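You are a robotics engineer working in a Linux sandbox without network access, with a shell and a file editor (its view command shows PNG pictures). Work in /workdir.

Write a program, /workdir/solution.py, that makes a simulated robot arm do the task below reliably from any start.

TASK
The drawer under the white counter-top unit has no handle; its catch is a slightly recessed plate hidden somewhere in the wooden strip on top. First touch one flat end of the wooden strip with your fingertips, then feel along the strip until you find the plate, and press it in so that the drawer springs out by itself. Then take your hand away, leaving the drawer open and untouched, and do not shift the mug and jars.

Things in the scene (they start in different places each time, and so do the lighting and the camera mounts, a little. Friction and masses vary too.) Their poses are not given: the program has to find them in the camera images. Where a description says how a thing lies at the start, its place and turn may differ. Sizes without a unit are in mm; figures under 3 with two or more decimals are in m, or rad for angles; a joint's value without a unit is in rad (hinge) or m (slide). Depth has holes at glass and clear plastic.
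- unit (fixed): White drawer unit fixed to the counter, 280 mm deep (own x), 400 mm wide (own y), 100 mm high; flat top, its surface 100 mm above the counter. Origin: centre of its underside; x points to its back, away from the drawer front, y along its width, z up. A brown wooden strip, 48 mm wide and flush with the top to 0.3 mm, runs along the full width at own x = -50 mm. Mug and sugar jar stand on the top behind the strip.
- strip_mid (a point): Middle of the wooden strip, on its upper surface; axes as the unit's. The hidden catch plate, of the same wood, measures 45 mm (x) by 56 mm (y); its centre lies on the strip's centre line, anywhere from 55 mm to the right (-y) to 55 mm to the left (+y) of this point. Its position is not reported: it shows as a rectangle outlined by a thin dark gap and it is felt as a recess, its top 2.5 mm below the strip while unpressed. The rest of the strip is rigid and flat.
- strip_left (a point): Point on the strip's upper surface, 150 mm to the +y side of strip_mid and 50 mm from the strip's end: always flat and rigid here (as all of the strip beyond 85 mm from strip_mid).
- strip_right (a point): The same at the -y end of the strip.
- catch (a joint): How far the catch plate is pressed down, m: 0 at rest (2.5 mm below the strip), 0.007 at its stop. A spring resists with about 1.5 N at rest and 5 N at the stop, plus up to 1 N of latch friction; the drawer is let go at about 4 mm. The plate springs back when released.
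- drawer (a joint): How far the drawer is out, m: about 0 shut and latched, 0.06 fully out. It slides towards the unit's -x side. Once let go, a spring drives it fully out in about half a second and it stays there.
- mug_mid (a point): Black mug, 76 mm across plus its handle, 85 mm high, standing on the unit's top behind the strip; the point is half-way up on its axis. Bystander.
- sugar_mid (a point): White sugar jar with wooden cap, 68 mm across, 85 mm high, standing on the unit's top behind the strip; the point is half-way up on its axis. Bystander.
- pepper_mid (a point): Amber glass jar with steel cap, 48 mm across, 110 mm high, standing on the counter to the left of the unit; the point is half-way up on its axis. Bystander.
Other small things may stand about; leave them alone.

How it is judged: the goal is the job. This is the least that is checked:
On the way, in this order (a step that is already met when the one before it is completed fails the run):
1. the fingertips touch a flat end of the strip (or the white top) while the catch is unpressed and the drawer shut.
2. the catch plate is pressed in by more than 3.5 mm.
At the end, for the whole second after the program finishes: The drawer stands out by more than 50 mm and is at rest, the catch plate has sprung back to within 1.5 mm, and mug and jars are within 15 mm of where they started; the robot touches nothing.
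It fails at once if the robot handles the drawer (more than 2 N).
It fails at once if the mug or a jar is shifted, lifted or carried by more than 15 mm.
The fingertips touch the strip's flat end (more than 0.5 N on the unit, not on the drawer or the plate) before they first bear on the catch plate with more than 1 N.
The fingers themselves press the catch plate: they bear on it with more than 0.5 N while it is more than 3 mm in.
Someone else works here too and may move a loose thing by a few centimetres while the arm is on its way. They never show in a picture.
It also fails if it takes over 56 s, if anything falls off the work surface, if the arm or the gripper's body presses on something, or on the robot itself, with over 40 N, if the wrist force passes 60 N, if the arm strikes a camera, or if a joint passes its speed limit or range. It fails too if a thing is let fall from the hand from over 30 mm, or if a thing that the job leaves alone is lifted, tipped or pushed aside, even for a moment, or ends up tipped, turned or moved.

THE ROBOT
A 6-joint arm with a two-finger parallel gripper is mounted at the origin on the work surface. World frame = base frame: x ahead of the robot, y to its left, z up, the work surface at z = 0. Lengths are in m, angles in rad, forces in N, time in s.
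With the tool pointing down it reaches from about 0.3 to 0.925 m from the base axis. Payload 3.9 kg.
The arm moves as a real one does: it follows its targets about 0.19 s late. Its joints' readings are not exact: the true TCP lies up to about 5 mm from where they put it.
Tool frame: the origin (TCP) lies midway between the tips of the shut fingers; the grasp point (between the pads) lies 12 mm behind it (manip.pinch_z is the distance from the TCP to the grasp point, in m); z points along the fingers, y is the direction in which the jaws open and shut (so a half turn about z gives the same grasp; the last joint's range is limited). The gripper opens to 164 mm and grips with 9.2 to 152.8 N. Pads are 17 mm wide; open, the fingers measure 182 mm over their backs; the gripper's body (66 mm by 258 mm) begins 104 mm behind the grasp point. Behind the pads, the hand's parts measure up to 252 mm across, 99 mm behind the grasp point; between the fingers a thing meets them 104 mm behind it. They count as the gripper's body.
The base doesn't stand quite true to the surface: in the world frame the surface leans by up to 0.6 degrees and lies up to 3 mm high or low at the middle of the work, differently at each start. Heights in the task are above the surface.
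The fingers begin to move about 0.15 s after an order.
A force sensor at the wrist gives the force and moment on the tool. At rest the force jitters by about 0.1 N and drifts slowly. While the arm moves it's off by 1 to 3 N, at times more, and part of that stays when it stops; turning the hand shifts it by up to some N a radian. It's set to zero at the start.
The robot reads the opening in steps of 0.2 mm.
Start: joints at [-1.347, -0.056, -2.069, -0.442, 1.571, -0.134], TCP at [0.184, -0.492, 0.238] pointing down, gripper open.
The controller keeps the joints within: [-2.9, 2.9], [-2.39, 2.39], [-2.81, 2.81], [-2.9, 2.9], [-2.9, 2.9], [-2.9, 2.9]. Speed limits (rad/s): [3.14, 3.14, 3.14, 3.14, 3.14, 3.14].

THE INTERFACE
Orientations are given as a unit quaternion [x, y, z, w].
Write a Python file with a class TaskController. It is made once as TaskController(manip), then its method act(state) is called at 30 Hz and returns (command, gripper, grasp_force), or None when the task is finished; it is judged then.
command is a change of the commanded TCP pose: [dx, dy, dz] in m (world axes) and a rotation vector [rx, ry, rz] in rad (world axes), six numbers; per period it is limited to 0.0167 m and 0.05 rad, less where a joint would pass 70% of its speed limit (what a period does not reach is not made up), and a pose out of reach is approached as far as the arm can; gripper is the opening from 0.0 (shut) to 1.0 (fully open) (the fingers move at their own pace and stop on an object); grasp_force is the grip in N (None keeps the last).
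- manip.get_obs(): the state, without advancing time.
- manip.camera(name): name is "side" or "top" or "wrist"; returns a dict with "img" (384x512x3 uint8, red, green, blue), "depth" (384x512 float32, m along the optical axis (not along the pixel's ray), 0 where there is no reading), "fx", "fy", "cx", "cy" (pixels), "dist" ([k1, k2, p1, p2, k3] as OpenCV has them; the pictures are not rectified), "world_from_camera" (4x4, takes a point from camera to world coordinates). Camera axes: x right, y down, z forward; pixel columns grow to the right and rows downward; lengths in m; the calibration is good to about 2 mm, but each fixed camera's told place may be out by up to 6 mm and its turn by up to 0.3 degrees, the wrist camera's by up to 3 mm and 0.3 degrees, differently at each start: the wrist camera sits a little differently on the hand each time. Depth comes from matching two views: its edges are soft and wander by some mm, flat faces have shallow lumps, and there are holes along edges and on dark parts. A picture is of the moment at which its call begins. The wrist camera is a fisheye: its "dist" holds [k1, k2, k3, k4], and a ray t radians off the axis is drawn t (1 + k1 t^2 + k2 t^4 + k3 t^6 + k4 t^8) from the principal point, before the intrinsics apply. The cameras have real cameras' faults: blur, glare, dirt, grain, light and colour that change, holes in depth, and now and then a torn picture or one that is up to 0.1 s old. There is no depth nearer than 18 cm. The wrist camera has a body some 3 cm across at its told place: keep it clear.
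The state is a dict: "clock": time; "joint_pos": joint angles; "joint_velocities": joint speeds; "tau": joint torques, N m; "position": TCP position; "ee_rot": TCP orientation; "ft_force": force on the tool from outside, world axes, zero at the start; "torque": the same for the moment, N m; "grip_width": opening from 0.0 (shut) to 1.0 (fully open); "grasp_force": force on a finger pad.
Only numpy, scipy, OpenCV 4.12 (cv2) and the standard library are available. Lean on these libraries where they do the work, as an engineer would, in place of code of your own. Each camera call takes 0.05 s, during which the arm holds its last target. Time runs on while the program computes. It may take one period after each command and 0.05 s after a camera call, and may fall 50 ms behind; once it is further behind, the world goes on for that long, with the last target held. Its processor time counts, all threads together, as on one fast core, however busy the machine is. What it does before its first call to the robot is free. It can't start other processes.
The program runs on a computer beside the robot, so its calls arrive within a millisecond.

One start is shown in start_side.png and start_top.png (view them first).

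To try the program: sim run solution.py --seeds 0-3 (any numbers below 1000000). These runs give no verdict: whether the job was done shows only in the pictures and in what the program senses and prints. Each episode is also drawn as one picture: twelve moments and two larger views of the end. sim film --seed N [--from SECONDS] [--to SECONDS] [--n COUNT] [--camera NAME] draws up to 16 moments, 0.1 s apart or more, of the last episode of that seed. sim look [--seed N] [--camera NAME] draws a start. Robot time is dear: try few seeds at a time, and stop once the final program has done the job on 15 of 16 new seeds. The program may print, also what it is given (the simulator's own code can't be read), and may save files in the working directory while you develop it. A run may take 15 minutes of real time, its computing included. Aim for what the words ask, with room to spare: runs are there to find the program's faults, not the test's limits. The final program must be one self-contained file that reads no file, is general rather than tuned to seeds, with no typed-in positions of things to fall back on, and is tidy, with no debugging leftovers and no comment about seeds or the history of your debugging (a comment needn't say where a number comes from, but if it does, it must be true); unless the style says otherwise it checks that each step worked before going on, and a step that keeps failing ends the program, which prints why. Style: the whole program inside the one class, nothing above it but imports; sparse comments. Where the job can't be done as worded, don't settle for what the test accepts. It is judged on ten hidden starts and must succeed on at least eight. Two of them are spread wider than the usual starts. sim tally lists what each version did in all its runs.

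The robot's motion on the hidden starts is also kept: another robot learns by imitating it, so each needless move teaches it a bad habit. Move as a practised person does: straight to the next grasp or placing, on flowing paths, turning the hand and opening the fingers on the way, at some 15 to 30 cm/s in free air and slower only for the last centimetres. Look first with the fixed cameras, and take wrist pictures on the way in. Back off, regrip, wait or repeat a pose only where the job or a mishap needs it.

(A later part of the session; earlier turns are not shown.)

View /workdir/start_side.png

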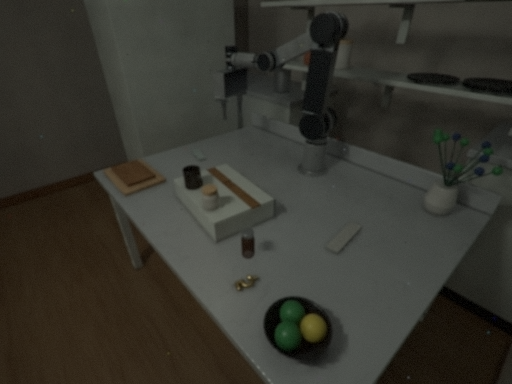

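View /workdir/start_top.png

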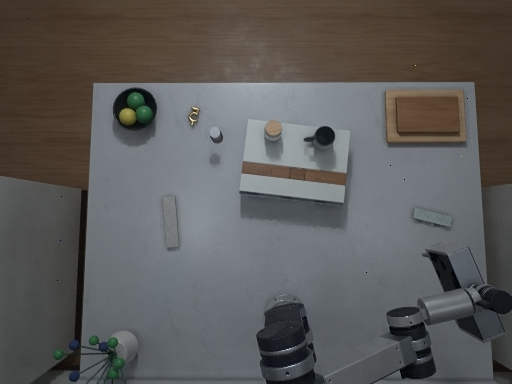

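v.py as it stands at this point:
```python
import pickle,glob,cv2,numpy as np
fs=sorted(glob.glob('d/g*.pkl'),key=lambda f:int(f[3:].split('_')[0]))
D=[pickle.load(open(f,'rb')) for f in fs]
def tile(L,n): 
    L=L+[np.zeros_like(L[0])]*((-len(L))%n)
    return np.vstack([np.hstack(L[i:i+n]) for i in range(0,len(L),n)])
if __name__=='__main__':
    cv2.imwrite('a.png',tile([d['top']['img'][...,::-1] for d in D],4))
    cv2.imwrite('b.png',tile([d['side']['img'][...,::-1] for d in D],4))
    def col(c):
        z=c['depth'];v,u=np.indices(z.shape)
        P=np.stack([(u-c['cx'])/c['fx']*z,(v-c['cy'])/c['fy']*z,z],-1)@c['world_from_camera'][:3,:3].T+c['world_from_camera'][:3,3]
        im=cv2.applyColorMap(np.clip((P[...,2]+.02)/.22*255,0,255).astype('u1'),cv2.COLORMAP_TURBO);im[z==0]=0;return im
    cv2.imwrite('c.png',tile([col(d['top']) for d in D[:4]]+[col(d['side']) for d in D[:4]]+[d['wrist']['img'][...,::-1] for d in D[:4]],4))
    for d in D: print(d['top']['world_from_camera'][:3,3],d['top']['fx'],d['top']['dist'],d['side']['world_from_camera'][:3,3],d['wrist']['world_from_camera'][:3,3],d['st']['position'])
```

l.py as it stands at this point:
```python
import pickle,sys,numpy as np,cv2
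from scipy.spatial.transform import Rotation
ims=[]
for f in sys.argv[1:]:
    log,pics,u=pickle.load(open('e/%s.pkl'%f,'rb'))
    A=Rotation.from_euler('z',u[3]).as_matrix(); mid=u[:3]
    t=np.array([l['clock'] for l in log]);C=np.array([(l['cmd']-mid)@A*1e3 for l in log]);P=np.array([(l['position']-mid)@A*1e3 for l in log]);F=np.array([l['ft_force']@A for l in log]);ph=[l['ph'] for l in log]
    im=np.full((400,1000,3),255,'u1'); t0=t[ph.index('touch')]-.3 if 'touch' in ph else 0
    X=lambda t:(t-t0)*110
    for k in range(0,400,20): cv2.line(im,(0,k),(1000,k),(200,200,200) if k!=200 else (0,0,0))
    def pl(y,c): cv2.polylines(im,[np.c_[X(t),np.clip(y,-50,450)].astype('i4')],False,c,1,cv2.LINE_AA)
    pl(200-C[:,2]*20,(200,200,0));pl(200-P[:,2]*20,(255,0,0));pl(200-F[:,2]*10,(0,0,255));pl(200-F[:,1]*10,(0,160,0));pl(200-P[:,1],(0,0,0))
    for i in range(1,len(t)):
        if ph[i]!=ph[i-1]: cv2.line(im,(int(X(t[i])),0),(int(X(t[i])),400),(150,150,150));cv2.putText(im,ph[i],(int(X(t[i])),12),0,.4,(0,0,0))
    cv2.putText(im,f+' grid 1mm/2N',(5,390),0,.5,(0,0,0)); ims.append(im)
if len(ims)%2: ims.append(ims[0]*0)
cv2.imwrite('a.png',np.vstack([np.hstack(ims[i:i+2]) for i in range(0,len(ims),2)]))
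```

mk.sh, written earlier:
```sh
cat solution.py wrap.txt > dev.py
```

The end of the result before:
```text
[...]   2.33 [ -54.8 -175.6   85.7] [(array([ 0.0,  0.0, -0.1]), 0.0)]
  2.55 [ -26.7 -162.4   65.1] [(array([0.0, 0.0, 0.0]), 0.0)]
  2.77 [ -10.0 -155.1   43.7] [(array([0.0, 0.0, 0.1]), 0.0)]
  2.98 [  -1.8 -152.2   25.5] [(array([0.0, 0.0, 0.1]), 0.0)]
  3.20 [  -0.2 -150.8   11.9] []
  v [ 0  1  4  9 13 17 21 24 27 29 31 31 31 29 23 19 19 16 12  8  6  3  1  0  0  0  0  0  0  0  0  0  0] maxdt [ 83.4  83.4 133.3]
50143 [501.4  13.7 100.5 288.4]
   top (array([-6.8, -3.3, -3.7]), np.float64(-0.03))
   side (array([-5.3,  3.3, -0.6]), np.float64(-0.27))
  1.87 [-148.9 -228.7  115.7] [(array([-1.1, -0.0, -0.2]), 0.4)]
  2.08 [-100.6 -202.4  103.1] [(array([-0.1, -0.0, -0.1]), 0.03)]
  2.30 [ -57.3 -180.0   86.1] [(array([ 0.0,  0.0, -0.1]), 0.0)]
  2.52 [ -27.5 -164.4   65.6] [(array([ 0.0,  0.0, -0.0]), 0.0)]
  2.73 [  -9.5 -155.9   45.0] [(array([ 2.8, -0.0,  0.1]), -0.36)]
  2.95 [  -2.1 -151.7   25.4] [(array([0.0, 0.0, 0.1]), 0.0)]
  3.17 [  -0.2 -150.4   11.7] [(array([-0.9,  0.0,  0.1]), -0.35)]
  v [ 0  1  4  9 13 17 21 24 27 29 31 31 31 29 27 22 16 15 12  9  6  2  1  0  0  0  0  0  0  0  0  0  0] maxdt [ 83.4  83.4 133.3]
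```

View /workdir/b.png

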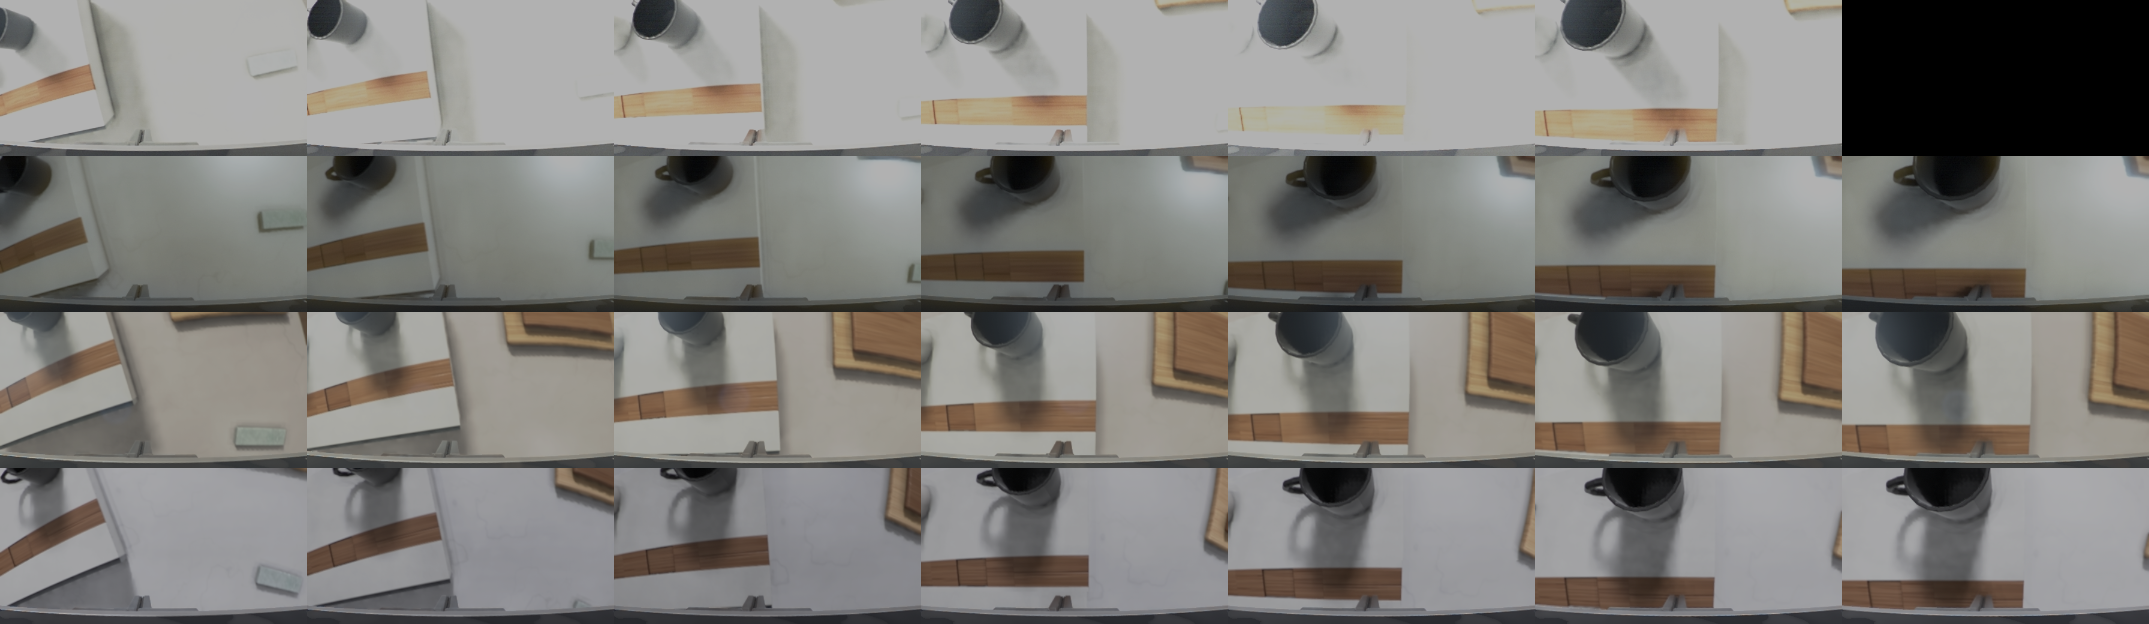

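```bash
cd /workdir; cat > solution.py <<'E'
import cv2
import numpy as np
from scipy.spatial.transform import Rotation


class TaskController:
    """Finds the strip by sight and the catch plate by touch, presses it and withdraws.

    Places on the unit are in the strip frame: origin at the strip's middle, axes as the unit's.
    """

    UNIT_DEPTH, UNIT_WIDTH, UNIT_HEIGHT = 0.280, 0.400, 0.100
    STRIP_WIDTH, STRIP_TO_CENTRE = 0.048, 0.050
    RECESS = 0.0025
    TOUCH_Y = -0.150
    PLATE_REACH = 0.080  # furthest the plate's middle can seem from the strip's, sighting error included
    EDGE_TO_MIDDLE = 0.020  # fingertip travel from dropping off the strip to the plate's middle
    RELEASE_DEPTH, PRESS_DEPTH, STOP_DEPTH = 0.0065, 0.0075, 0.0095  # below the strip
    HOVER, BLIND_HOVER = 0.005, 0.020
    CONTACT_FORCE, FEEL_FORCE, GRIP_FORCE = 2.5, 6.0, 15.0
    TRAVEL_SPEED, SLIDE_SPEED, PRESS_SPEED, CREEP_SPEED = 0.21, 0.045, 0.012, 0.0035
    DT = 1 / 30
    ATTEMPTS = 3
    FIXED_CAMERAS = ("top", "side")

    class Failure(Exception):
        """A step did not work."""

    def __init__(self, manip):
        cv2.setNumThreads(1)
        self.manip = manip
        self.steps = self.job()
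        self.rays, self.shut_clouds = {}, {}
        self.state = self.target = self.target_turn = self.rest_force = None
        self.pose = self.axes = None

    def act(self, state):
        self.state = state
        try:
            return next(self.steps, None)
        except self.Failure as failure:
            print(f"Gave up: {failure}")
            return None

    # The job

    def job(self):
        self.target = np.array(self.state["position"], float)
        self.target_turn = Rotation.from_quat(self.state["ee_rot"])
        yield from self.locate()
        for _ in range(self.ATTEMPTS):
            try:
                yield from self.approach()
                level = yield from self.touch()
                level = yield from self.feel(level)
                yield from self.press(level)
                problem = "the drawer was not seen open after the press"
            except self.Failure as failure:
                problem = str(failure)
            yield from self.withdraw()
            if (yield from self.drawer_is_out()):
                print("Done: the drawer is open.")
                return
            print(f"Attempt failed: {problem}")
        raise self.Failure(problem)

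    def locate(self):
        """Find the unit in the fixed cameras' depth, then the strip on it by colour."""
        for _ in range(5):
            cams = [self.look(name) for name in self.FIXED_CAMERAS]
            self.shut_clouds = {cam["name"]: cam["cloud"] for cam in cams}
            self.set_frame(self.find_unit([cam["cloud"] for cam in cams]))
            poses = [self.find_strip(cam, self.top_height(cam)) for cam in cams]
            poses = [pose for pose in poses if pose is not None]
            if poses:
                self.set_frame(np.mean(poses, axis=0))
                return
            yield self.command(self.target)
        raise self.Failure("the fixed cameras do not show the strip")

    def approach(self):
        """One arc to just above the strip's near end, corrected by wrist pictures on the way."""
        start, start_turn = self.target.copy(), self.target_turn
        goal = np.array([0, self.TOUCH_Y, self.BLIND_HOVER])
        length = np.linalg.norm(self.to_world(goal) - start)
        duration = 0.7 + length / self.TRAVEL_SPEED
        heights, poses = [], []
        began, last_look, phase = self.clock(), -np.inf, 0.0
        while phase < 1:
            if np.linalg.norm(self.state["ft_force"]) > 15:
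                raise self.Failure("the hand met something on its way to the strip")
            if 0.015 < np.linalg.norm(self.tip() - goal) < 0.23 and self.clock() - last_look > 0.19:
                last_look = self.clock()
                cam = self.look("wrist")
                height = self.top_height(cam)
                pose = self.find_strip(cam, self.pose[2] if height is None else height)
                if height is not None:
                    heights.append(height)
                if pose is not None:
                    poses.append(pose)

            # Medians, since a picture may be stale or torn.
            estimate = np.median(poses[-5:], axis=0) if len(poses) > 1 else self.pose.copy()
            if len(heights) > 2:
                estimate[2] = np.median(heights[-5:])
                goal[2] += 0.25 * (self.HOVER - goal[2])
            else:
                estimate[2] = self.pose[2]
            self.set_frame(self.pose + 0.25 * (estimate - self.pose))

            phase = min(1.0, (self.clock() + self.DT - began) / duration)
            end = self.to_world(goal)
            above = end + [0, 0, min(0.13, 0.6 * length)]
            position = self.bezier(start, 0.6 * start + 0.4 * above, above, end, self.ease(phase))
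            turn = (self.hand_turn() * start_turn.inv()) ** self.ease(phase / 0.75) * start_turn
            yield self.command(position, turn)

    def touch(self):
        """Creep down onto the flat end, the arm being stiff; returns the height at which it is met."""
        goal, forces = self.to_strip(self.target), []
        while goal[2] > -0.020:
            forces.append(self.state["ft_force"])
            self.rest_force = np.median(forces[-10:], axis=0)
            braking = self.tip()[2] - goal[2] > 0.003
            if self.force()[2] > (self.FEEL_FORCE if braking else self.CONTACT_FORCE):
                return self.tip()[2]
            goal[2] -= self.CREEP_SPEED * self.DT
            yield self.command(self.to_world(goal))
        raise self.Failure("the fingertips did not meet the strip")

    def feel(self, level):
        """Slide with a light force until the fingertips sink; returns the strip's height there."""
        y, z, speed = self.to_strip(self.target)[1], level - 0.0005, 0.0
        last_contact = self.tip()[1]
        deadline = self.state["clock"] + 8
        while y < self.PLATE_REACH and self.state["clock"] < deadline:
            tip, force = self.tip(), self.force()
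            if np.linalg.norm(force) > 25:
                raise self.Failure("the fingertips ran into something on the strip")
            on_flat_end = y < -self.PLATE_REACH
            touching, sunk = force[2] > self.CONTACT_FORCE, level - tip[2]
            if touching and (on_flat_end or sunk < 0.4 * self.RECESS):
                level -= 0.3 * sunk
                last_contact = tip[1]

            # Without contact, the slide runs out where the plate's middle would be.
            remaining = last_contact + self.EDGE_TO_MIDDLE - y
            if not on_flat_end and sunk > 0.6 * self.RECESS and remaining < 0.002:
                return level
            speed = np.clip(8 * remaining, 0, min(self.SLIDE_SPEED, speed + 0.15 * self.DT))
            y += speed * self.DT
            if not touching and sunk > 0.0002:
                z -= 0.005 * self.DT
            else:
                z += np.clip(0.00025 * (force[2] - self.FEEL_FORCE), -0.002, 0.002) * self.DT
            yield self.command(self.to_world([0, y, z]))
        raise self.Failure("no recess was felt along the strip")

    def press(self, level):
        """Push the plate past its release point, short of its stop."""
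        goal = self.to_strip(self.target)
        for _ in range(45):
            depth = level - self.tip()[2]
            if depth > self.PRESS_DEPTH or self.force()[2] > 2 * self.FEEL_FORCE:
                break
            goal[2] = max(level - self.STOP_DEPTH + 0.0004, goal[2] - self.PRESS_SPEED * self.DT)
            yield self.command(self.to_world(goal))
        if depth < self.RELEASE_DEPTH:
            raise self.Failure(f"the press ended only {depth * 1000:.1f} mm below the strip")

    def withdraw(self):
        """Lift straight out of the recess, then a little away from the mug and jars."""
        start = np.array(self.state["position"], float)
        end = self.to_world([-0.04, self.tip()[1], 0.14])
        for phase in np.arange(1, 31) / 30:
            yield self.command(self.bezier(start, start + [0, 0, 0.05], start + [0, 0, 0.10], end, self.ease(phase)))

    def drawer_is_out(self):
        for _ in range(2):
            for name in self.FIXED_CAMERAS:
                if self.drawer_travel(self.look(name)) > 0.050:
                    return True
            yield self.command(self.target)
        return False

    # Motion and frames

    def command(self, position, turn=None):
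        step = self.limit(position - self.target, 0.016)
        spin = np.zeros(3) if turn is None else self.limit((turn * self.target_turn.inv()).as_rotvec(), 0.045)
        self.target = self.target + step
        self.target_turn = Rotation.from_rotvec(spin) * self.target_turn
        return np.r_[step, spin], 0.0, self.GRIP_FORCE

    @staticmethod
    def limit(vector, size):
        return vector * size / max(np.linalg.norm(vector), size)

    @staticmethod
    def ease(phase):
        phase = min(phase, 1.0)
        return phase * phase * (3 - 2 * phase)

    @staticmethod
    def bezier(a, b, c, d, s):
        return (1 - s) ** 3 * a + 3 * s * (1 - s) ** 2 * b + 3 * s * s * (1 - s) * c + s ** 3 * d

    def set_frame(self, pose):
        """pose is the strip frame's (x, y, z, yaw) in the world."""
        self.pose, self.axes = pose, Rotation.from_euler("z", pose[3]).as_matrix()

    def to_world(self, points):
        return np.asarray(points) @ self.axes.T + self.pose[:3]

    def to_strip(self, points):
        return (points - self.pose[:3]) @ self.axes

    def hand_turn(self):
        """Fingers down, the gripper's long side along the strip, its camera towards the back."""
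        return Rotation.from_euler("xz", [np.pi, self.pose[3]])

    def clock(self):
        return self.manip.get_obs()["clock"]

    def tip(self):
        return self.to_strip(self.state["position"])

    def force(self):
        return (self.state["ft_force"] - self.rest_force) @ self.axes

    # Vision

    def look(self, name):
        """A picture, with its lens model and the world points of every second row and column."""
        cam = dict(self.manip.camera(name), name=name)
        cam["lens"] = cv2.fisheye if name == "wrist" else cv2
        cam["K"] = np.array([[cam["fx"], 0, cam["cx"]], [0, cam["fy"], cam["cy"]], [0, 0, 1.0]])
        cam["dist"] = np.asarray(cam["dist"], float)
        depth, pose = cam["depth"][::2, ::2], cam["world_from_camera"]
        if name not in self.rays:
            v, u = 2.0 * np.indices(depth.shape)
            xy = cam["lens"].undistortPoints(np.stack([u, v], -1).reshape(-1, 1, 2), cam["K"], cam["dist"])
            self.rays[name] = np.c_[xy.reshape(-1, 2), np.ones(depth.size)]
        z = depth.ravel()
        cam["cloud"] = (self.rays[name][z > 0] * z[z > 0, None]) @ pose[:3, :3].T + pose[:3, 3]
        return cam

    @staticmethod
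    def colours(cam, points):
        """Colours at a grid of world points; black outside the picture."""
        pose = cam["world_from_camera"]
        local = (points.reshape(-1, 1, 3) - pose[:3, 3]) @ pose[:3, :3]
        uv, _ = cam["lens"].projectPoints(local, np.zeros(3), np.zeros(3), cam["K"], cam["dist"])
        uv = uv.reshape(*points.shape[:2], 2).astype(np.float32)
        return cv2.remap(cv2.blur(cam["img"], (3, 3)), uv, None, cv2.INTER_LINEAR).astype(np.float32)

    def find_unit(self, clouds):
        """Rough strip pose, from the unit-sized rectangle with the most top and least counter in it."""
        cell, half = 0.008, 135
        score = np.zeros((2 * half, 2 * half), np.float32)
        for cloud in clouds:
            cloud = cloud[np.abs(cloud[:, :2]).max(axis=1) < (half - 1) * cell]
            for height, vote in ((self.UNIT_HEIGHT, 1), (0, -1)):
                xy = cloud[np.abs(cloud[:, 2] - height) < 0.025, :2]
                columns, rows = (np.round(xy / cell).astype(int) + half).T
                score[rows, columns] += vote
        size = round(self.UNIT_DEPTH / cell), round(self.UNIT_WIDTH / cell)
        fits = []
        for angle in range(-88, 90, 2):
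            turned = cv2.warpAffine(score, cv2.getRotationMatrix2D((half, half), angle, 1), score.shape)
            _, value, _, place = cv2.minMaxLoc(cv2.boxFilter(turned, -1, size))
            fits.append((value, angle, place))
        _, angle, place = max(fits)
        middle = np.r_[(np.array(place) - half) * cell - [self.STRIP_TO_CENTRE, 0], self.UNIT_HEIGHT]
        yaw = np.radians(angle)
        return np.r_[Rotation.from_euler("z", yaw).apply(middle), yaw]

    def top_height(self, cam):
        """World height of the unit's top around the touch point, or None."""
        near = (np.abs(self.to_strip(cam["cloud"]) - [0, -0.11, 0]) < [0.07, 0.075, 0.02]).all(axis=1)
        return np.median(cam["cloud"][near, 2]) if near.sum() > 40 else None

    def find_strip(self, cam, height):
        """The strip frame moved onto the brown band seen at this world height, or None."""
        height = self.pose[2] if height is None else height
        cell = 0.002
        xs, ys = np.arange(-0.06, 0.0601, cell), np.arange(-0.2, 0.1, 2 * cell)
        grid = np.stack(np.meshgrid(xs, ys, [height - self.pose[2]], indexing="ij"), -1)[:, :, 0]
        colour = self.colours(cam, self.to_world(grid)) + 10
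        wood = np.log(colour[..., 0] / colour[..., 2])

        # Across the strip, red over blue steps up and, one strip's width later, down again.
        width = round(self.STRIP_WIDTH / cell)
        step = cv2.Sobel(wood, cv2.CV_32F, 0, 1, ksize=3) / 4
        edges = np.minimum(step[:-width], -step[width:])
        contrast = edges.max(axis=0)
        middle = np.c_[xs[edges.argmax(axis=0)] + self.STRIP_WIDTH / 2, ys].astype(np.float32)
        good = contrast > max(0.02, 0.4 * np.percentile(contrast, 80))
        if good.sum() < 25:
            return None
        dx, dy, x0, y0 = cv2.fitLine(middle[good], cv2.DIST_L1, 0, 1e-4, 1e-4).ravel()
        good &= np.abs((middle[:, 0] - x0) * dy - (ys - y0) * dx) < 1.5 * cell
        if good.sum() < 25:
            return None
        slope, offset = np.polyfit(ys[good], middle[good, 0], 1)
        return np.r_[self.to_world([offset, 0, 0])[:2], height, self.pose[3] - np.arctan(slope)]

    def drawer_travel(self, cam):
        """How much further out the drawer front stands than this camera saw it at the start."""
        fronts = []
        for cloud in (self.shut_clouds[cam["name"]], cam["cloud"]):
            points = self.to_strip(cloud)
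            ahead = (np.abs(points - [-0.12, 0, -0.025]) < [0.07, 0.17, 0.045]).all(axis=1)
            if ahead.sum() < 15:
                return 0.0
            fronts.append(np.sort(points[ahead, 0])[9])
        return fronts[0] - fronts[1]
E
cat > w2.py <<'E'
from v import *
from solution import *
import time
np.set_printoptions(precision=1,suppress=True,linewidth=200,floatmode='fixed')
class M:
    def camera(s,n): return s.d[n]
m=M();L=[]
for d in D:
    m.d=d;T=TaskController(m);t=time.time()
    cams=[T.look(n) for n in ('top','side')]
    T.set_frame(T.find_unit([c['cloud'] for c in cams])); t=time.time()-t
    r=[T.find_strip(c,T.top_height(c)) for c in cams]
    one=[T.to_strip(T.find_unit([c['cloud']])[:3])*1e3 for c in cams]
    print(T.to_world([.05,0,0])*1e3,np.degrees(T.pose[3]).round(1),[None if x is None else np.r_[T.to_strip(x[:3])*1e3,np.degrees(x[3])] for x in r],one,round(t,3))
E
python3 w2.py
cat > w.py <<'E'
import pickle,sys,time,numpy as np
from solution import *
np.set_printoptions(precision=1,suppress=True,linewidth=200,floatmode='fixed')
class M:
    def camera(s,n): return s.c
for f in sys.argv[1:]:
  log,pics,u=pickle.load(open('e/%s.pkl'%f,'rb'))
  m=M();T=TaskController(m);T.set_frame(u);print(f,u*1e3)
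  for n,st,c,pr in pics:
    m.c=c; cam=T.look(n)
    if n!='wrist' and pr is not None: print('   travel',n,T.drawer_travel(cam).round(4)); continue
    if n!='wrist': T.shut_clouds[n]=cam['cloud']
    h=T.top_height(cam); x=T.find_strip(cam,h)
    print('  ',n,T.to_strip(st['position'])*1e3,h is None,None if x is None else np.r_[T.to_strip(x[:3])*1e3,np.degrees(x[3]-u[3])])
E
python3 w.py $(awk '$1=="log"{print $2}' o.txt)
```

```text
[647.8 -25.4 100.0] -18.0 [array([  6.7,  -0.0,   2.0, -17.1]), array([  3.4,   0.0,   0.8, -16.6])] [array([0.0, 0.0, 0.0]), array([0.0, 0.0, 0.0])] 0.247
[540.6  30.2 100.0] 16.0 [array([ 5.4, -0.0, -2.2, 16.3]), array([ 7.7,  0.0, -0.2, 16.2])] [array([0.0, 0.0, 0.0]), array([ 8.0, -0.0,  0.0])] 0.182
[547.6  -1.9 100.0] -12.0 [array([ -2.0,   0.0,  -6.2, -12.0]), array([  6.7,   0.0,   0.9, -12.1])] [array([-8.0, -0.0,  0.0]), array([ 4.6, -6.8,  0.0])] 0.162
[596.1  45.5 100.0] -8.0 [array([-0.1,  0.0, -7.6, -8.0]), array([ 2.8,  0.0, -4.7, -8.1])] [array([-8.0,  8.0,  0.0]), array([-0.0, -8.0,  0.0])] 0.102
[671.9 -89.4 100.0] 4.0 [array([2.2, 0.0, 1.6, 4.0]), array([ 4.4, -0.0, -8.7,  4.5])] [array([-8.0, -8.0,  0.0]), array([0.0, 0.0, 0.0])] 0.108
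[537.2 107.2 100.0] 18.0 [array([  6.8,  -0.0, -11.3,  17.0]), array([10.0,  0.0, -1.5, 19.0])] [array([0.0, 0.0, 0.0]), array([8.0, 0.0, 0.0])] 0.104
[493.6 -34.2 100.0] -18.0 [array([  1.6,  -0.0,   1.7, -16.6]), array([  5.6,  -0.0,   1.6, -16.5])] [array([-3.9, -1.1,  0.0]), array([3.8, 7.2, 0.0])] 0.106
[608.2  18.5 100.0] 4.0 [array([4.8, 0.0, 2.6, 4.5]), array([ 5.6,  0.0, -0.6,  3.9])] [array([0.0, 0.0, 0.0]), array([8.0, 8.0, 0.0])] 0.099
[512.1 -13.7 100.0] -16.0 [array([  5.0,   0.0,   1.1, -16.9]), array([  4.1,   0.0,   4.0, -17.4])] [array([0.0, 0.0, 0.0]), array([0.0, 0.0, 0.0])] 0.112
[537.2 -86.1 100.0] 8.0 [array([4.2, 0.0, 1.2, 9.4]), array([ 6.7, -0.0, -6.3,  8.5])] [array([0.0, 0.0, 0.0]), array([-2.1,  0.2,  0.0])] 0.11
[579.1 -41.2 100.0] -16.0 [array([  2.4,  -0.0,  -0.8, -15.4]), array([  3.6,  -0.0,   2.3, -15.2])] [array([-3.7, -6.0, -0.0]), array([0.0, 8.0, 0.0])] 0.103
[564.4 -38.2 100.0] -12.0 [array([  3.4,   0.0,   0.8, -12.7]), array([ 19.6,   0.0,  -1.0, -13.1])] [array([0.0, 0.0, 0.0]), array([16.0, -0.0,  0.0])] 0.147
60243 [ 602.4  -14.6  105.8 -289.4]
   top [-265.1 -576.7  132.5] False [ 2.7  0.0 -3.9 -0.3]
   side [-265.1 -576.7  132.5] False [ 0.1 -0.0 -4.9 -0.1]
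   wrist [ -86.5 -284.5  111.7] False [ 0.0 -0.0  0.2  0.0]
   wrist [ -58.1 -238.7   99.4] False [ 0.0 -0.0  0.1  0.0]
   wrist [ -32.7 -200.3   83.8] False [ 0.0 -0.0 -0.0  0.0]
   wrist [ -15.6 -173.8   63.7] False [ 0.0 -0.0 -0.2  0.0]
   wrist [  -4.8 -158.8   43.2] False [ 2.0  0.0 -0.3  0.0]
   wrist [  -1.0 -152.3   23.8] False [ 0.1 -0.0 -0.4  0.1]
   travel top 0.057
55237 [ 552.4   47.4  102.3 -133.0]
   top [-293.9 -583.1  136.0] False [ -6.5   0.0 -10.2  -0.3]
   side [-293.9 -583.1  136.0] False [-3.9 -0.0 -7.1 -0.5]
   wrist [ -95.2 -282.0  108.9] False [ 0.0 -0.0 -0.1  0.0]
   wrist [ -65.4 -237.1   95.8] False [ 0.0 -0.0  0.1  0.0]
   wrist [ -36.2 -199.9   82.4] False [ 0.0 -0.0  0.1  0.0]
   wrist [ -17.1 -174.0   63.6] False [ 0.0 -0.0  0.0  0.0]
   wrist [  -5.8 -159.1   43.6] False [ 0.0 -0.0 -0.1  0.0]
   wrist [  -1.3 -152.4   24.8] False [ 2.0 -0.0 -0.1  0.0]
   wrist [  -0.1 -150.5   11.5] False [ 1.2  0.0 -0.1 -1.6]
   travel top 0.0596
61793 [617.9 -94.9  98.5  70.8]
   top [-461.2 -364.7  139.5] False [ 6.7  0.0  3.0 -0.3]
   side [-461.2 -364.7  139.5] False [ 8.6 -0.0 -7.4  0.5]
   wrist [-142.1 -217.6  116.6] False [-1.0  0.0 -0.4  0.2]
   wrist [ -93.8 -194.7  103.4] False [ 0.0  0.0 -0.2  0.0]
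   wrist [ -54.8 -175.6   85.7] False [ 0.0  0.0 -0.1  0.0]
   wrist [ -26.7 -162.4   65.1] False [0.0 0.0 0.0 0.0]
   wrist [ -10.0 -155.1   43.7] False [0.0 0.0 0.1 0.0]
   wrist [  -1.8 -152.2   25.5] False [0.0 0.0 0.1 0.0]
   wrist [  -0.2 -150.8   11.9] False [ 1.2 -0.0  0.2 -1.8]
   travel top 0.0566
50143 [501.4  13.7 100.5 288.4]
   top [-448.2 -394.1  137.9] False [-2.0  0.0 -2.3 -0.1]
   side [-448.2 -394.1  137.9] False [ 1.6 -0.0 -0.5 -0.5]
   wrist [-148.9 -228.7  115.7] False [-1.0 -0.0 -0.2  0.4]
   wrist [-100.6 -202.4  103.1] False [ 0.0  0.0 -0.1  0.0]
   wrist [ -57.3 -180.0   86.1] False [ 0.0  0.0 -0.1  0.0]
   wrist [ -27.5 -164.4   65.6] False [ 0.0  0.0 -0.0  0.0]
   wrist [  -9.5 -155.9   45.0] False [ 3.6 -0.0  0.1 -0.5]
   wrist [  -2.1 -151.7   25.4] False [0.5 0.0 0.1 0.6]
   wrist [  -0.2 -150.4   11.7] False [-0.2 -0.0  0.1 -0.6]
   travel top 0.0596
```

```bash
cd /workdir; sed -i 's/if 0.015 < np.linalg.norm(self.tip() - goal) < 0.23/if 0.025 < np.linalg.norm(self.tip() - goal) < 0.24/' solution.py; sh mk.sh; sim run dev.py --seeds 20-25 | tee o.txt; python3 l.py $(awk '$1=="log"{print $2}' o.txt); python3 w.py $(awk '$1=="log"{print $2}' o.txt)
```

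View /workdir/a.png

```text
seed 20: stopped at 0.05 s: the program stopped with an error, or used up its computing time (0.05 s)
  peaks (forces smoothed over 0.04 s; joint_speed as a share of its limit): {'wrist_N': 0.02, 'joint_speed': 0.0}
  printed:
    Traceback (most recent call last):
      File "/workdir/dev.py", line 331, in act
        r=super().act(st)
      File "/workdir/dev.py", line 40, in act
        return next(self.steps, None)
      File "/workdir/dev.py", line 50, in job
        yield from self.locate()
      File "/workdir/dev.py", line 70, in locate
        cams = [self.look(name) for name in self.FIXED_CAMERAS]
                ~~~~~~~~~^^^^^^
      File "/workdir/dev.py", line 326, in look
        s.pics.append((n,s.state,{k:v for k,v in c.items() if k!='lens'},None if s.origin is None else np.r_[s.origin,s.axes.as_rotvec()[2]]))
                                                                                 ^^^^^^^^
    AttributeError: 'TaskController' object has no attribute 'origin'
seed 21: stopped at 0.05 s: the program stopped with an error, or used up its computing time (0.05 s)
  peaks (forces smoothed over 0.04 s; joint_speed as a share of its limit): {'wrist_N': 0.02, 'joint_speed': 0.0}
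  printed:
    Traceback (most recent call last):
      File "/workdir/dev.py", line 331, in act
        r=super().act(st)
      File "/workdir/dev.py", line 40, in act
        return next(self.steps, None)
      File "/workdir/dev.py", line 50, in job
        yield from self.locate()
      File "/workdir/dev.py", line 70, in locate
        cams = [self.look(name) for name in self.FIXED_CAMERAS]
                ~~~~~~~~~^^^^^^
      File "/workdir/dev.py", line 326, in look
        s.pics.append((n,s.state,{k:v for k,v in c.items() if k!='lens'},None if s.origin is None else np.r_[s.origin,s.axes.as_rotvec()[2]]))
                                                                                 ^^^^^^^^
    AttributeError: 'TaskController' object has no attribute 'origin'
seed 22: stopped at 0.05 s: the program stopped with an error, or used up its computing time (0.05 s)
  peaks (forces smoothed over 0.04 s; joint_speed as a share of its limit): {'wrist_N': 0.02, 'joint_speed': 0.0}
  printed:
    Traceback (most recent call last):
      File "/workdir/dev.py", line 331, in act
        r=super().act(st)
      File "/workdir/dev.py", line 40, in act
        return next(self.steps, None)
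      File "/workdir/dev.py", line 50, in job
        yield from self.locate()
      File "/workdir/dev.py", line 70, in locate
        cams = [self.look(name) for name in self.FIXED_CAMERAS]
                ~~~~~~~~~^^^^^^
      File "/workdir/dev.py", line 326, in look
        s.pics.append((n,s.state,{k:v for k,v in c.items() if k!='lens'},None if s.origin is None else np.r_[s.origin,s.axes.as_rotvec()[2]]))
                                                                                 ^^^^^^^^
    AttributeError: 'TaskController' object has no attribute 'origin'
seed 23: stopped at 0.05 s: the program stopped with an error, or used up its computing time (0.05 s)
  peaks (forces smoothed over 0.04 s; joint_speed as a share of its limit): {'wrist_N': 0.02, 'joint_speed': 0.0}
  printed:
    Traceback (most recent call last):
      File "/workdir/dev.py", line 331, in act
        r=super().act(st)
      File "/workdir/dev.py", line 40, in act
        return next(self.steps, None)
      File "/workdir/dev.py", line 50, in job
        yield from self.locate()
      File "/workdir/dev.py", line 70, in locate
        cams = [self.look(name) for name in self.FIXED_CAMERAS]
                ~~~~~~~~~^^^^^^
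      File "/workdir/dev.py", line 326, in look
        s.pics.append((n,s.state,{k:v for k,v in c.items() if k!='lens'},None if s.origin is None else np.r_[s.origin,s.axes.as_rotvec()[2]]))
                                                                                 ^^^^^^^^
    AttributeError: 'TaskController' object has no attribute 'origin'
seed 24: stopped at 0.05 s: the program stopped with an error, or used up its computing time (0.05 s)
  peaks (forces smoothed over 0.04 s; joint_speed as a share of its limit): {'wrist_N': 0.02, 'joint_speed': 0.0}
  printed:
    Traceback (most recent call last):
      File "/workdir/dev.py", line 331, in act
        r=super().act(st)
      File "/workdir/dev.py", line 40, in act
        return next(self.steps, None)
      File "/workdir/dev.py", line 50, in job
        yield from self.locate()
      File "/workdir/dev.py", line 70, in locate
        cams = [self.look(name) for name in self.FIXED_CAMERAS]
                ~~~~~~~~~^^^^^^
      File "/workdir/dev.py", line 326, in look
        s.pics.append((n,s.state,{k:v for k,v in c.items() if k!='lens'},None if s.origin is None else np.r_[s.origin,s.axes.as_rotvec()[2]]))
                                                                                 ^^^^^^^^
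    AttributeError: 'TaskController' object has no attribute 'origin'
seed 25: stopped at 0.05 s: the program stopped with an error, or used up its computing time (0.05 s)
  peaks (forces smoothed over 0.04 s; joint_speed as a share of its limit): {'wrist_N': 0.03, 'joint_speed': 0.0}
  printed:
    Traceback (most recent call last):
      File "/workdir/dev.py", line 331, in act
        r=super().act(st)
      File "/workdir/dev.py", line 40, in act
        return next(self.steps, None)
      File "/workdir/dev.py", line 50, in job
        yield from self.locate()
      File "/workdir/dev.py", line 70, in locate
        cams = [self.look(name) for name in self.FIXED_CAMERAS]
                ~~~~~~~~~^^^^^^
      File "/workdir/dev.py", line 326, in look
        s.pics.append((n,s.state,{k:v for k,v in c.items() if k!='lens'},None if s.origin is None else np.r_[s.origin,s.axes.as_rotvec()[2]]))
                                                                                 ^^^^^^^^
    AttributeError: 'TaskController' object has no attribute 'origin'
6 run
Traceback (most recent call last):
  File "/workdir/l.py", line 17, in <module>
    cv2.imwrite('a.png',np.vstack([np.hstack(ims[i:i+2]) for i in range(0,len(ims),2)]))
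                        ~~~~~~~~~^^^^^^^^^^^^^^^^^^^^^^^^^^^^^^^^^^^^^^^^^^^^^^^^^^^^^^
ValueError: need at least one array to concatenate
```

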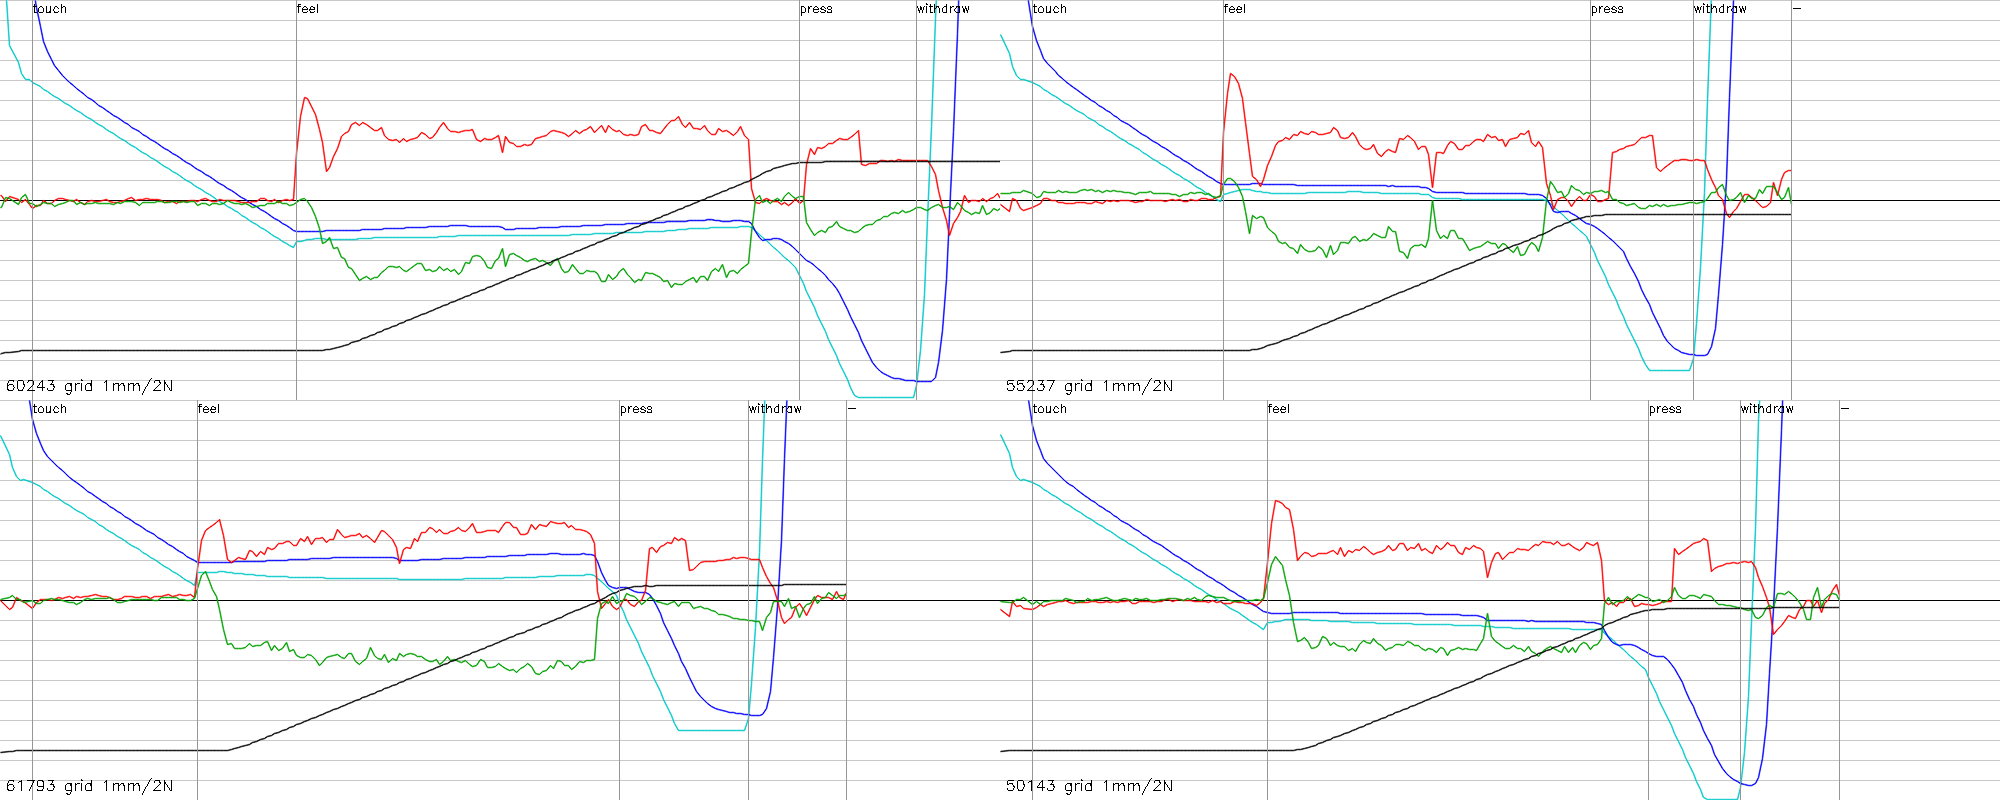

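```bash
cd /workdir; sed -i 's/np.r_\[s.origin,s.axes.as_rotvec()\[2\]\]/s.pose/g; s/s\.origin/s.pose/g; s/if k!=.lens./if k not in ("lens","cloud")/' wrap.txt
sed -i 's/self.find_strip(cam, self.pose\[2\] if height is None else height)/self.find_strip(cam, height)/' solution.py
sh mk.sh; sim run dev.py --seeds 20-25 | tee o.txt; python3 l.py $(awk '$1=="log"{print $2}' o.txt); python3 w.py $(awk '$1=="log"{print $2}' o.txt)
```

View /workdir/a.png

```text
seed 20: ran (10.84 s, 0.09 s of it while the program computed)
  peaks (forces smoothed over 0.04 s; joint_speed as a share of its limit): {'wrist_N': 14.9, 'joint_speed': 0.27}
  printed:
    drawer top 0.0593
    Done: the drawer is open.
    log 46437
seed 21: ran (12.78 s, 0.13 s of it while the program computed)
  peaks (forces smoothed over 0.04 s; joint_speed as a share of its limit): {'wrist_N': 19.22, 'joint_speed': 0.27}
  printed:
    drawer top 0.0586
    Done: the drawer is open.
    log 46268
seed 22: ran (12.58 s)
  peaks (forces smoothed over 0.04 s; joint_speed as a share of its limit): {'wrist_N': 11.45, 'joint_speed': 0.22}
  printed:
    drawer top 0.0556
    Done: the drawer is open.
    log 55130
seed 23: ran (13.22 s, 0.07 s of it while the program computed)
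  peaks (forces smoothed over 0.04 s; joint_speed as a share of its limit): {'wrist_N': 10.4, 'joint_speed': 0.19}
  printed:
    drawer top 0.0597
    Done: the drawer is open.
    log 64920
seed 24: ran (10.72 s)
  peaks (forces smoothed over 0.04 s; joint_speed as a share of its limit): {'wrist_N': 10.12, 'joint_speed': 0.23}
  printed:
    drawer top 0.0588
    Done: the drawer is open.
    log 51627
seed 25: ran (9.88 s)
  peaks (forces smoothed over 0.04 s; joint_speed as a share of its limit): {'wrist_N': 9.34, 'joint_speed': 0.21}
  printed:
    drawer top 0.0588
    Done: the drawer is open.
    log 55391
seed 20 drawn, picture: /workdir/pics/film_30_20.png
seed 21 drawn, picture: /workdir/pics/film_30_21.png
seed 22 drawn, picture: /workdir/pics/film_30_22.png
seed 23 drawn, picture: /workdir/pics/film_30_23.png
seed 24 drawn, picture: /workdir/pics/film_30_24.png
seed 25 drawn, picture: /workdir/pics/film_30_25.png
6 run
46437 [464.4  25.1 106.0 204.4]
   top [-379.6 -449.0  132.3] False [-5.0  0.0 -1.3  0.4]
   side [-379.6 -449.0  132.3] False [ 4.6 -0.0 -5.8  0.5]
   wrist [-157.9 -275.5  129.4] False [-3.7  0.0 -0.2  2.3]
   wrist [-112.8 -239.9  121.6] False [-2.1  0.0  0.0  0.6]
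   wrist [ -71.5 -207.3  108.7] False [-0.8  0.0  0.0  0.4]
   wrist [ -38.9 -181.8   89.1] False [ 0.0 -0.0  0.1  0.0]
   wrist [ -17.9 -164.6   62.7] False [ 0.0 -0.0 -0.0  0.0]
   wrist [  -6.1 -155.1   39.4] False [ 0.0 -0.0 -0.1  0.0]
   travel top 0.0593
46268 [ 462.7  -15.1  106.5 -325.2]
   top [-112.1 -540.4  131.5] False [-1.9  0.0  2.8  0.1]
   side [-112.1 -540.4  131.5] False [-4.6  0.0 -3.7 -0.5]
   wrist [ -57.5 -348.7  134.0] False [-6.1 -0.0 -1.1  1.2]
   wrist [ -42.6 -293.6  127.9] False [-0.3 -0.0 -0.6  0.0]
   wrist [ -27.9 -241.5  116.8] False [-0.1 -0.0 -0.2  0.0]
   wrist [ -15.4 -200.1   96.6] False [0.0 0.0 0.0 0.0]
   wrist [  -7.2 -172.0   66.3] False [ 0.0 -0.0  0.1  0.1]
   wrist [  -2.7 -157.0   39.7] False [0.0 0.0 0.1 0.1]
   travel top 0.0586
55130 [551.3 -41.6 101.8  79.6]
   top [-402.1 -419.4  136.5] False [-4.0 -0.0 -1.4 -0.1]
   side [-402.1 -419.4  136.5] False [-6.4 -0.0 -4.4 -0.5]
   wrist [-178.0 -266.5  131.2] False [-2.9 -0.0 -0.2  0.4]
   wrist [-130.2 -233.9  123.5] False [-2.0  0.0  0.1  0.0]
   wrist [ -85.5 -203.8  110.7] False [-0.3  0.0  0.1 -0.0]
   wrist [ -48.4 -180.0   91.3] False [2.8 0.0 0.0 0.5]
   wrist [ -22.6 -164.1   65.4] False [ 0.0  0.0 -0.1  0.0]
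   wrist [  -8.5 -154.9   41.5] False [ 0.0  0.0 -0.3  0.0]
   travel top 0.0556
64920 [ 649.2  -33.3  108.6 -199.7]
   top [-365.3 -541.3  129.4] False [-2.4  0.0 -3.6  0.1]
   side [-365.3 -541.3  129.4] False [ 0.1  0.0 -3.9  0.5]
   wrist [-141.6 -301.4  125.8] False [-0.2  0.0 -0.7  0.1]
   wrist [-102.3 -259.0  118.1] False [-0.1 -0.0 -0.3  0.1]
   wrist [ -66.4 -220.4  105.8] False [-0.0 -0.0 -0.2  0.1]
   wrist [ -37.7 -190.1   87.6] False [0.0 0.0 0.0 0.1]
   wrist [ -18.6 -169.4   62.7] False [ 0.0 -0.0  0.2  0.0]
   wrist [  -6.3 -157.8   41.5] False [ 0.0 -0.0  0.2  0.1]
   travel top 0.0597
51627 [ 516.3 -128.1   99.5  -10.9]
   top [-328.5 -367.1  138.7] False [-10.0   0.0  -8.9  -0.0]
   side [-328.5 -367.1  138.7] False [-2.4 -0.0 -1.0 -0.0]
   wrist [-172.3 -261.4  134.7] False [-0.2  0.0 -0.1  0.1]
   wrist [-126.0 -230.2  127.3] False [ 0.0  0.0 -0.0  0.0]
   wrist [ -81.1 -200.5  114.0] False [0.0 0.0 0.1 0.0]
   wrist [ -42.8 -177.2   93.2] False [ 0.0  0.0 -0.1  0.0]
   wrist [ -17.7 -161.8   64.8] False [0.0 0.0 0.0 0.0]
   wrist [  -5.2 -153.5   38.1] False [ 0.1 -0.0  0.0  0.9]
   travel top 0.0588
55391 [ 553.9 -111.7  103.0   41.9]
   top [-385.7 -364.1  135.4] False [ -6.0   0.0 -10.8  -0.0]
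   side [-385.7 -364.1  135.4] False [-7.3  0.0 -5.1 -0.2]
   wrist [-182.2 -248.7  129.3] False [-0.1 -0.0  0.2  0.4]
   wrist [-132.6 -220.7  121.2] False [-0.1  0.0  0.2  0.3]
   wrist [ -85.4 -194.7  107.7] False [0.0 0.0 0.1 0.0]
   wrist [ -45.3 -174.0   87.7] False [ 1.4  0.0 -0.0 -0.5]
   wrist [ -19.3 -160.4   62.1] False [ 0.0  0.0 -0.0  0.0]
   wrist [  -5.1 -153.6   38.6] False [ 0.0  0.0 -0.2  0.0]
   travel top 0.0588
```

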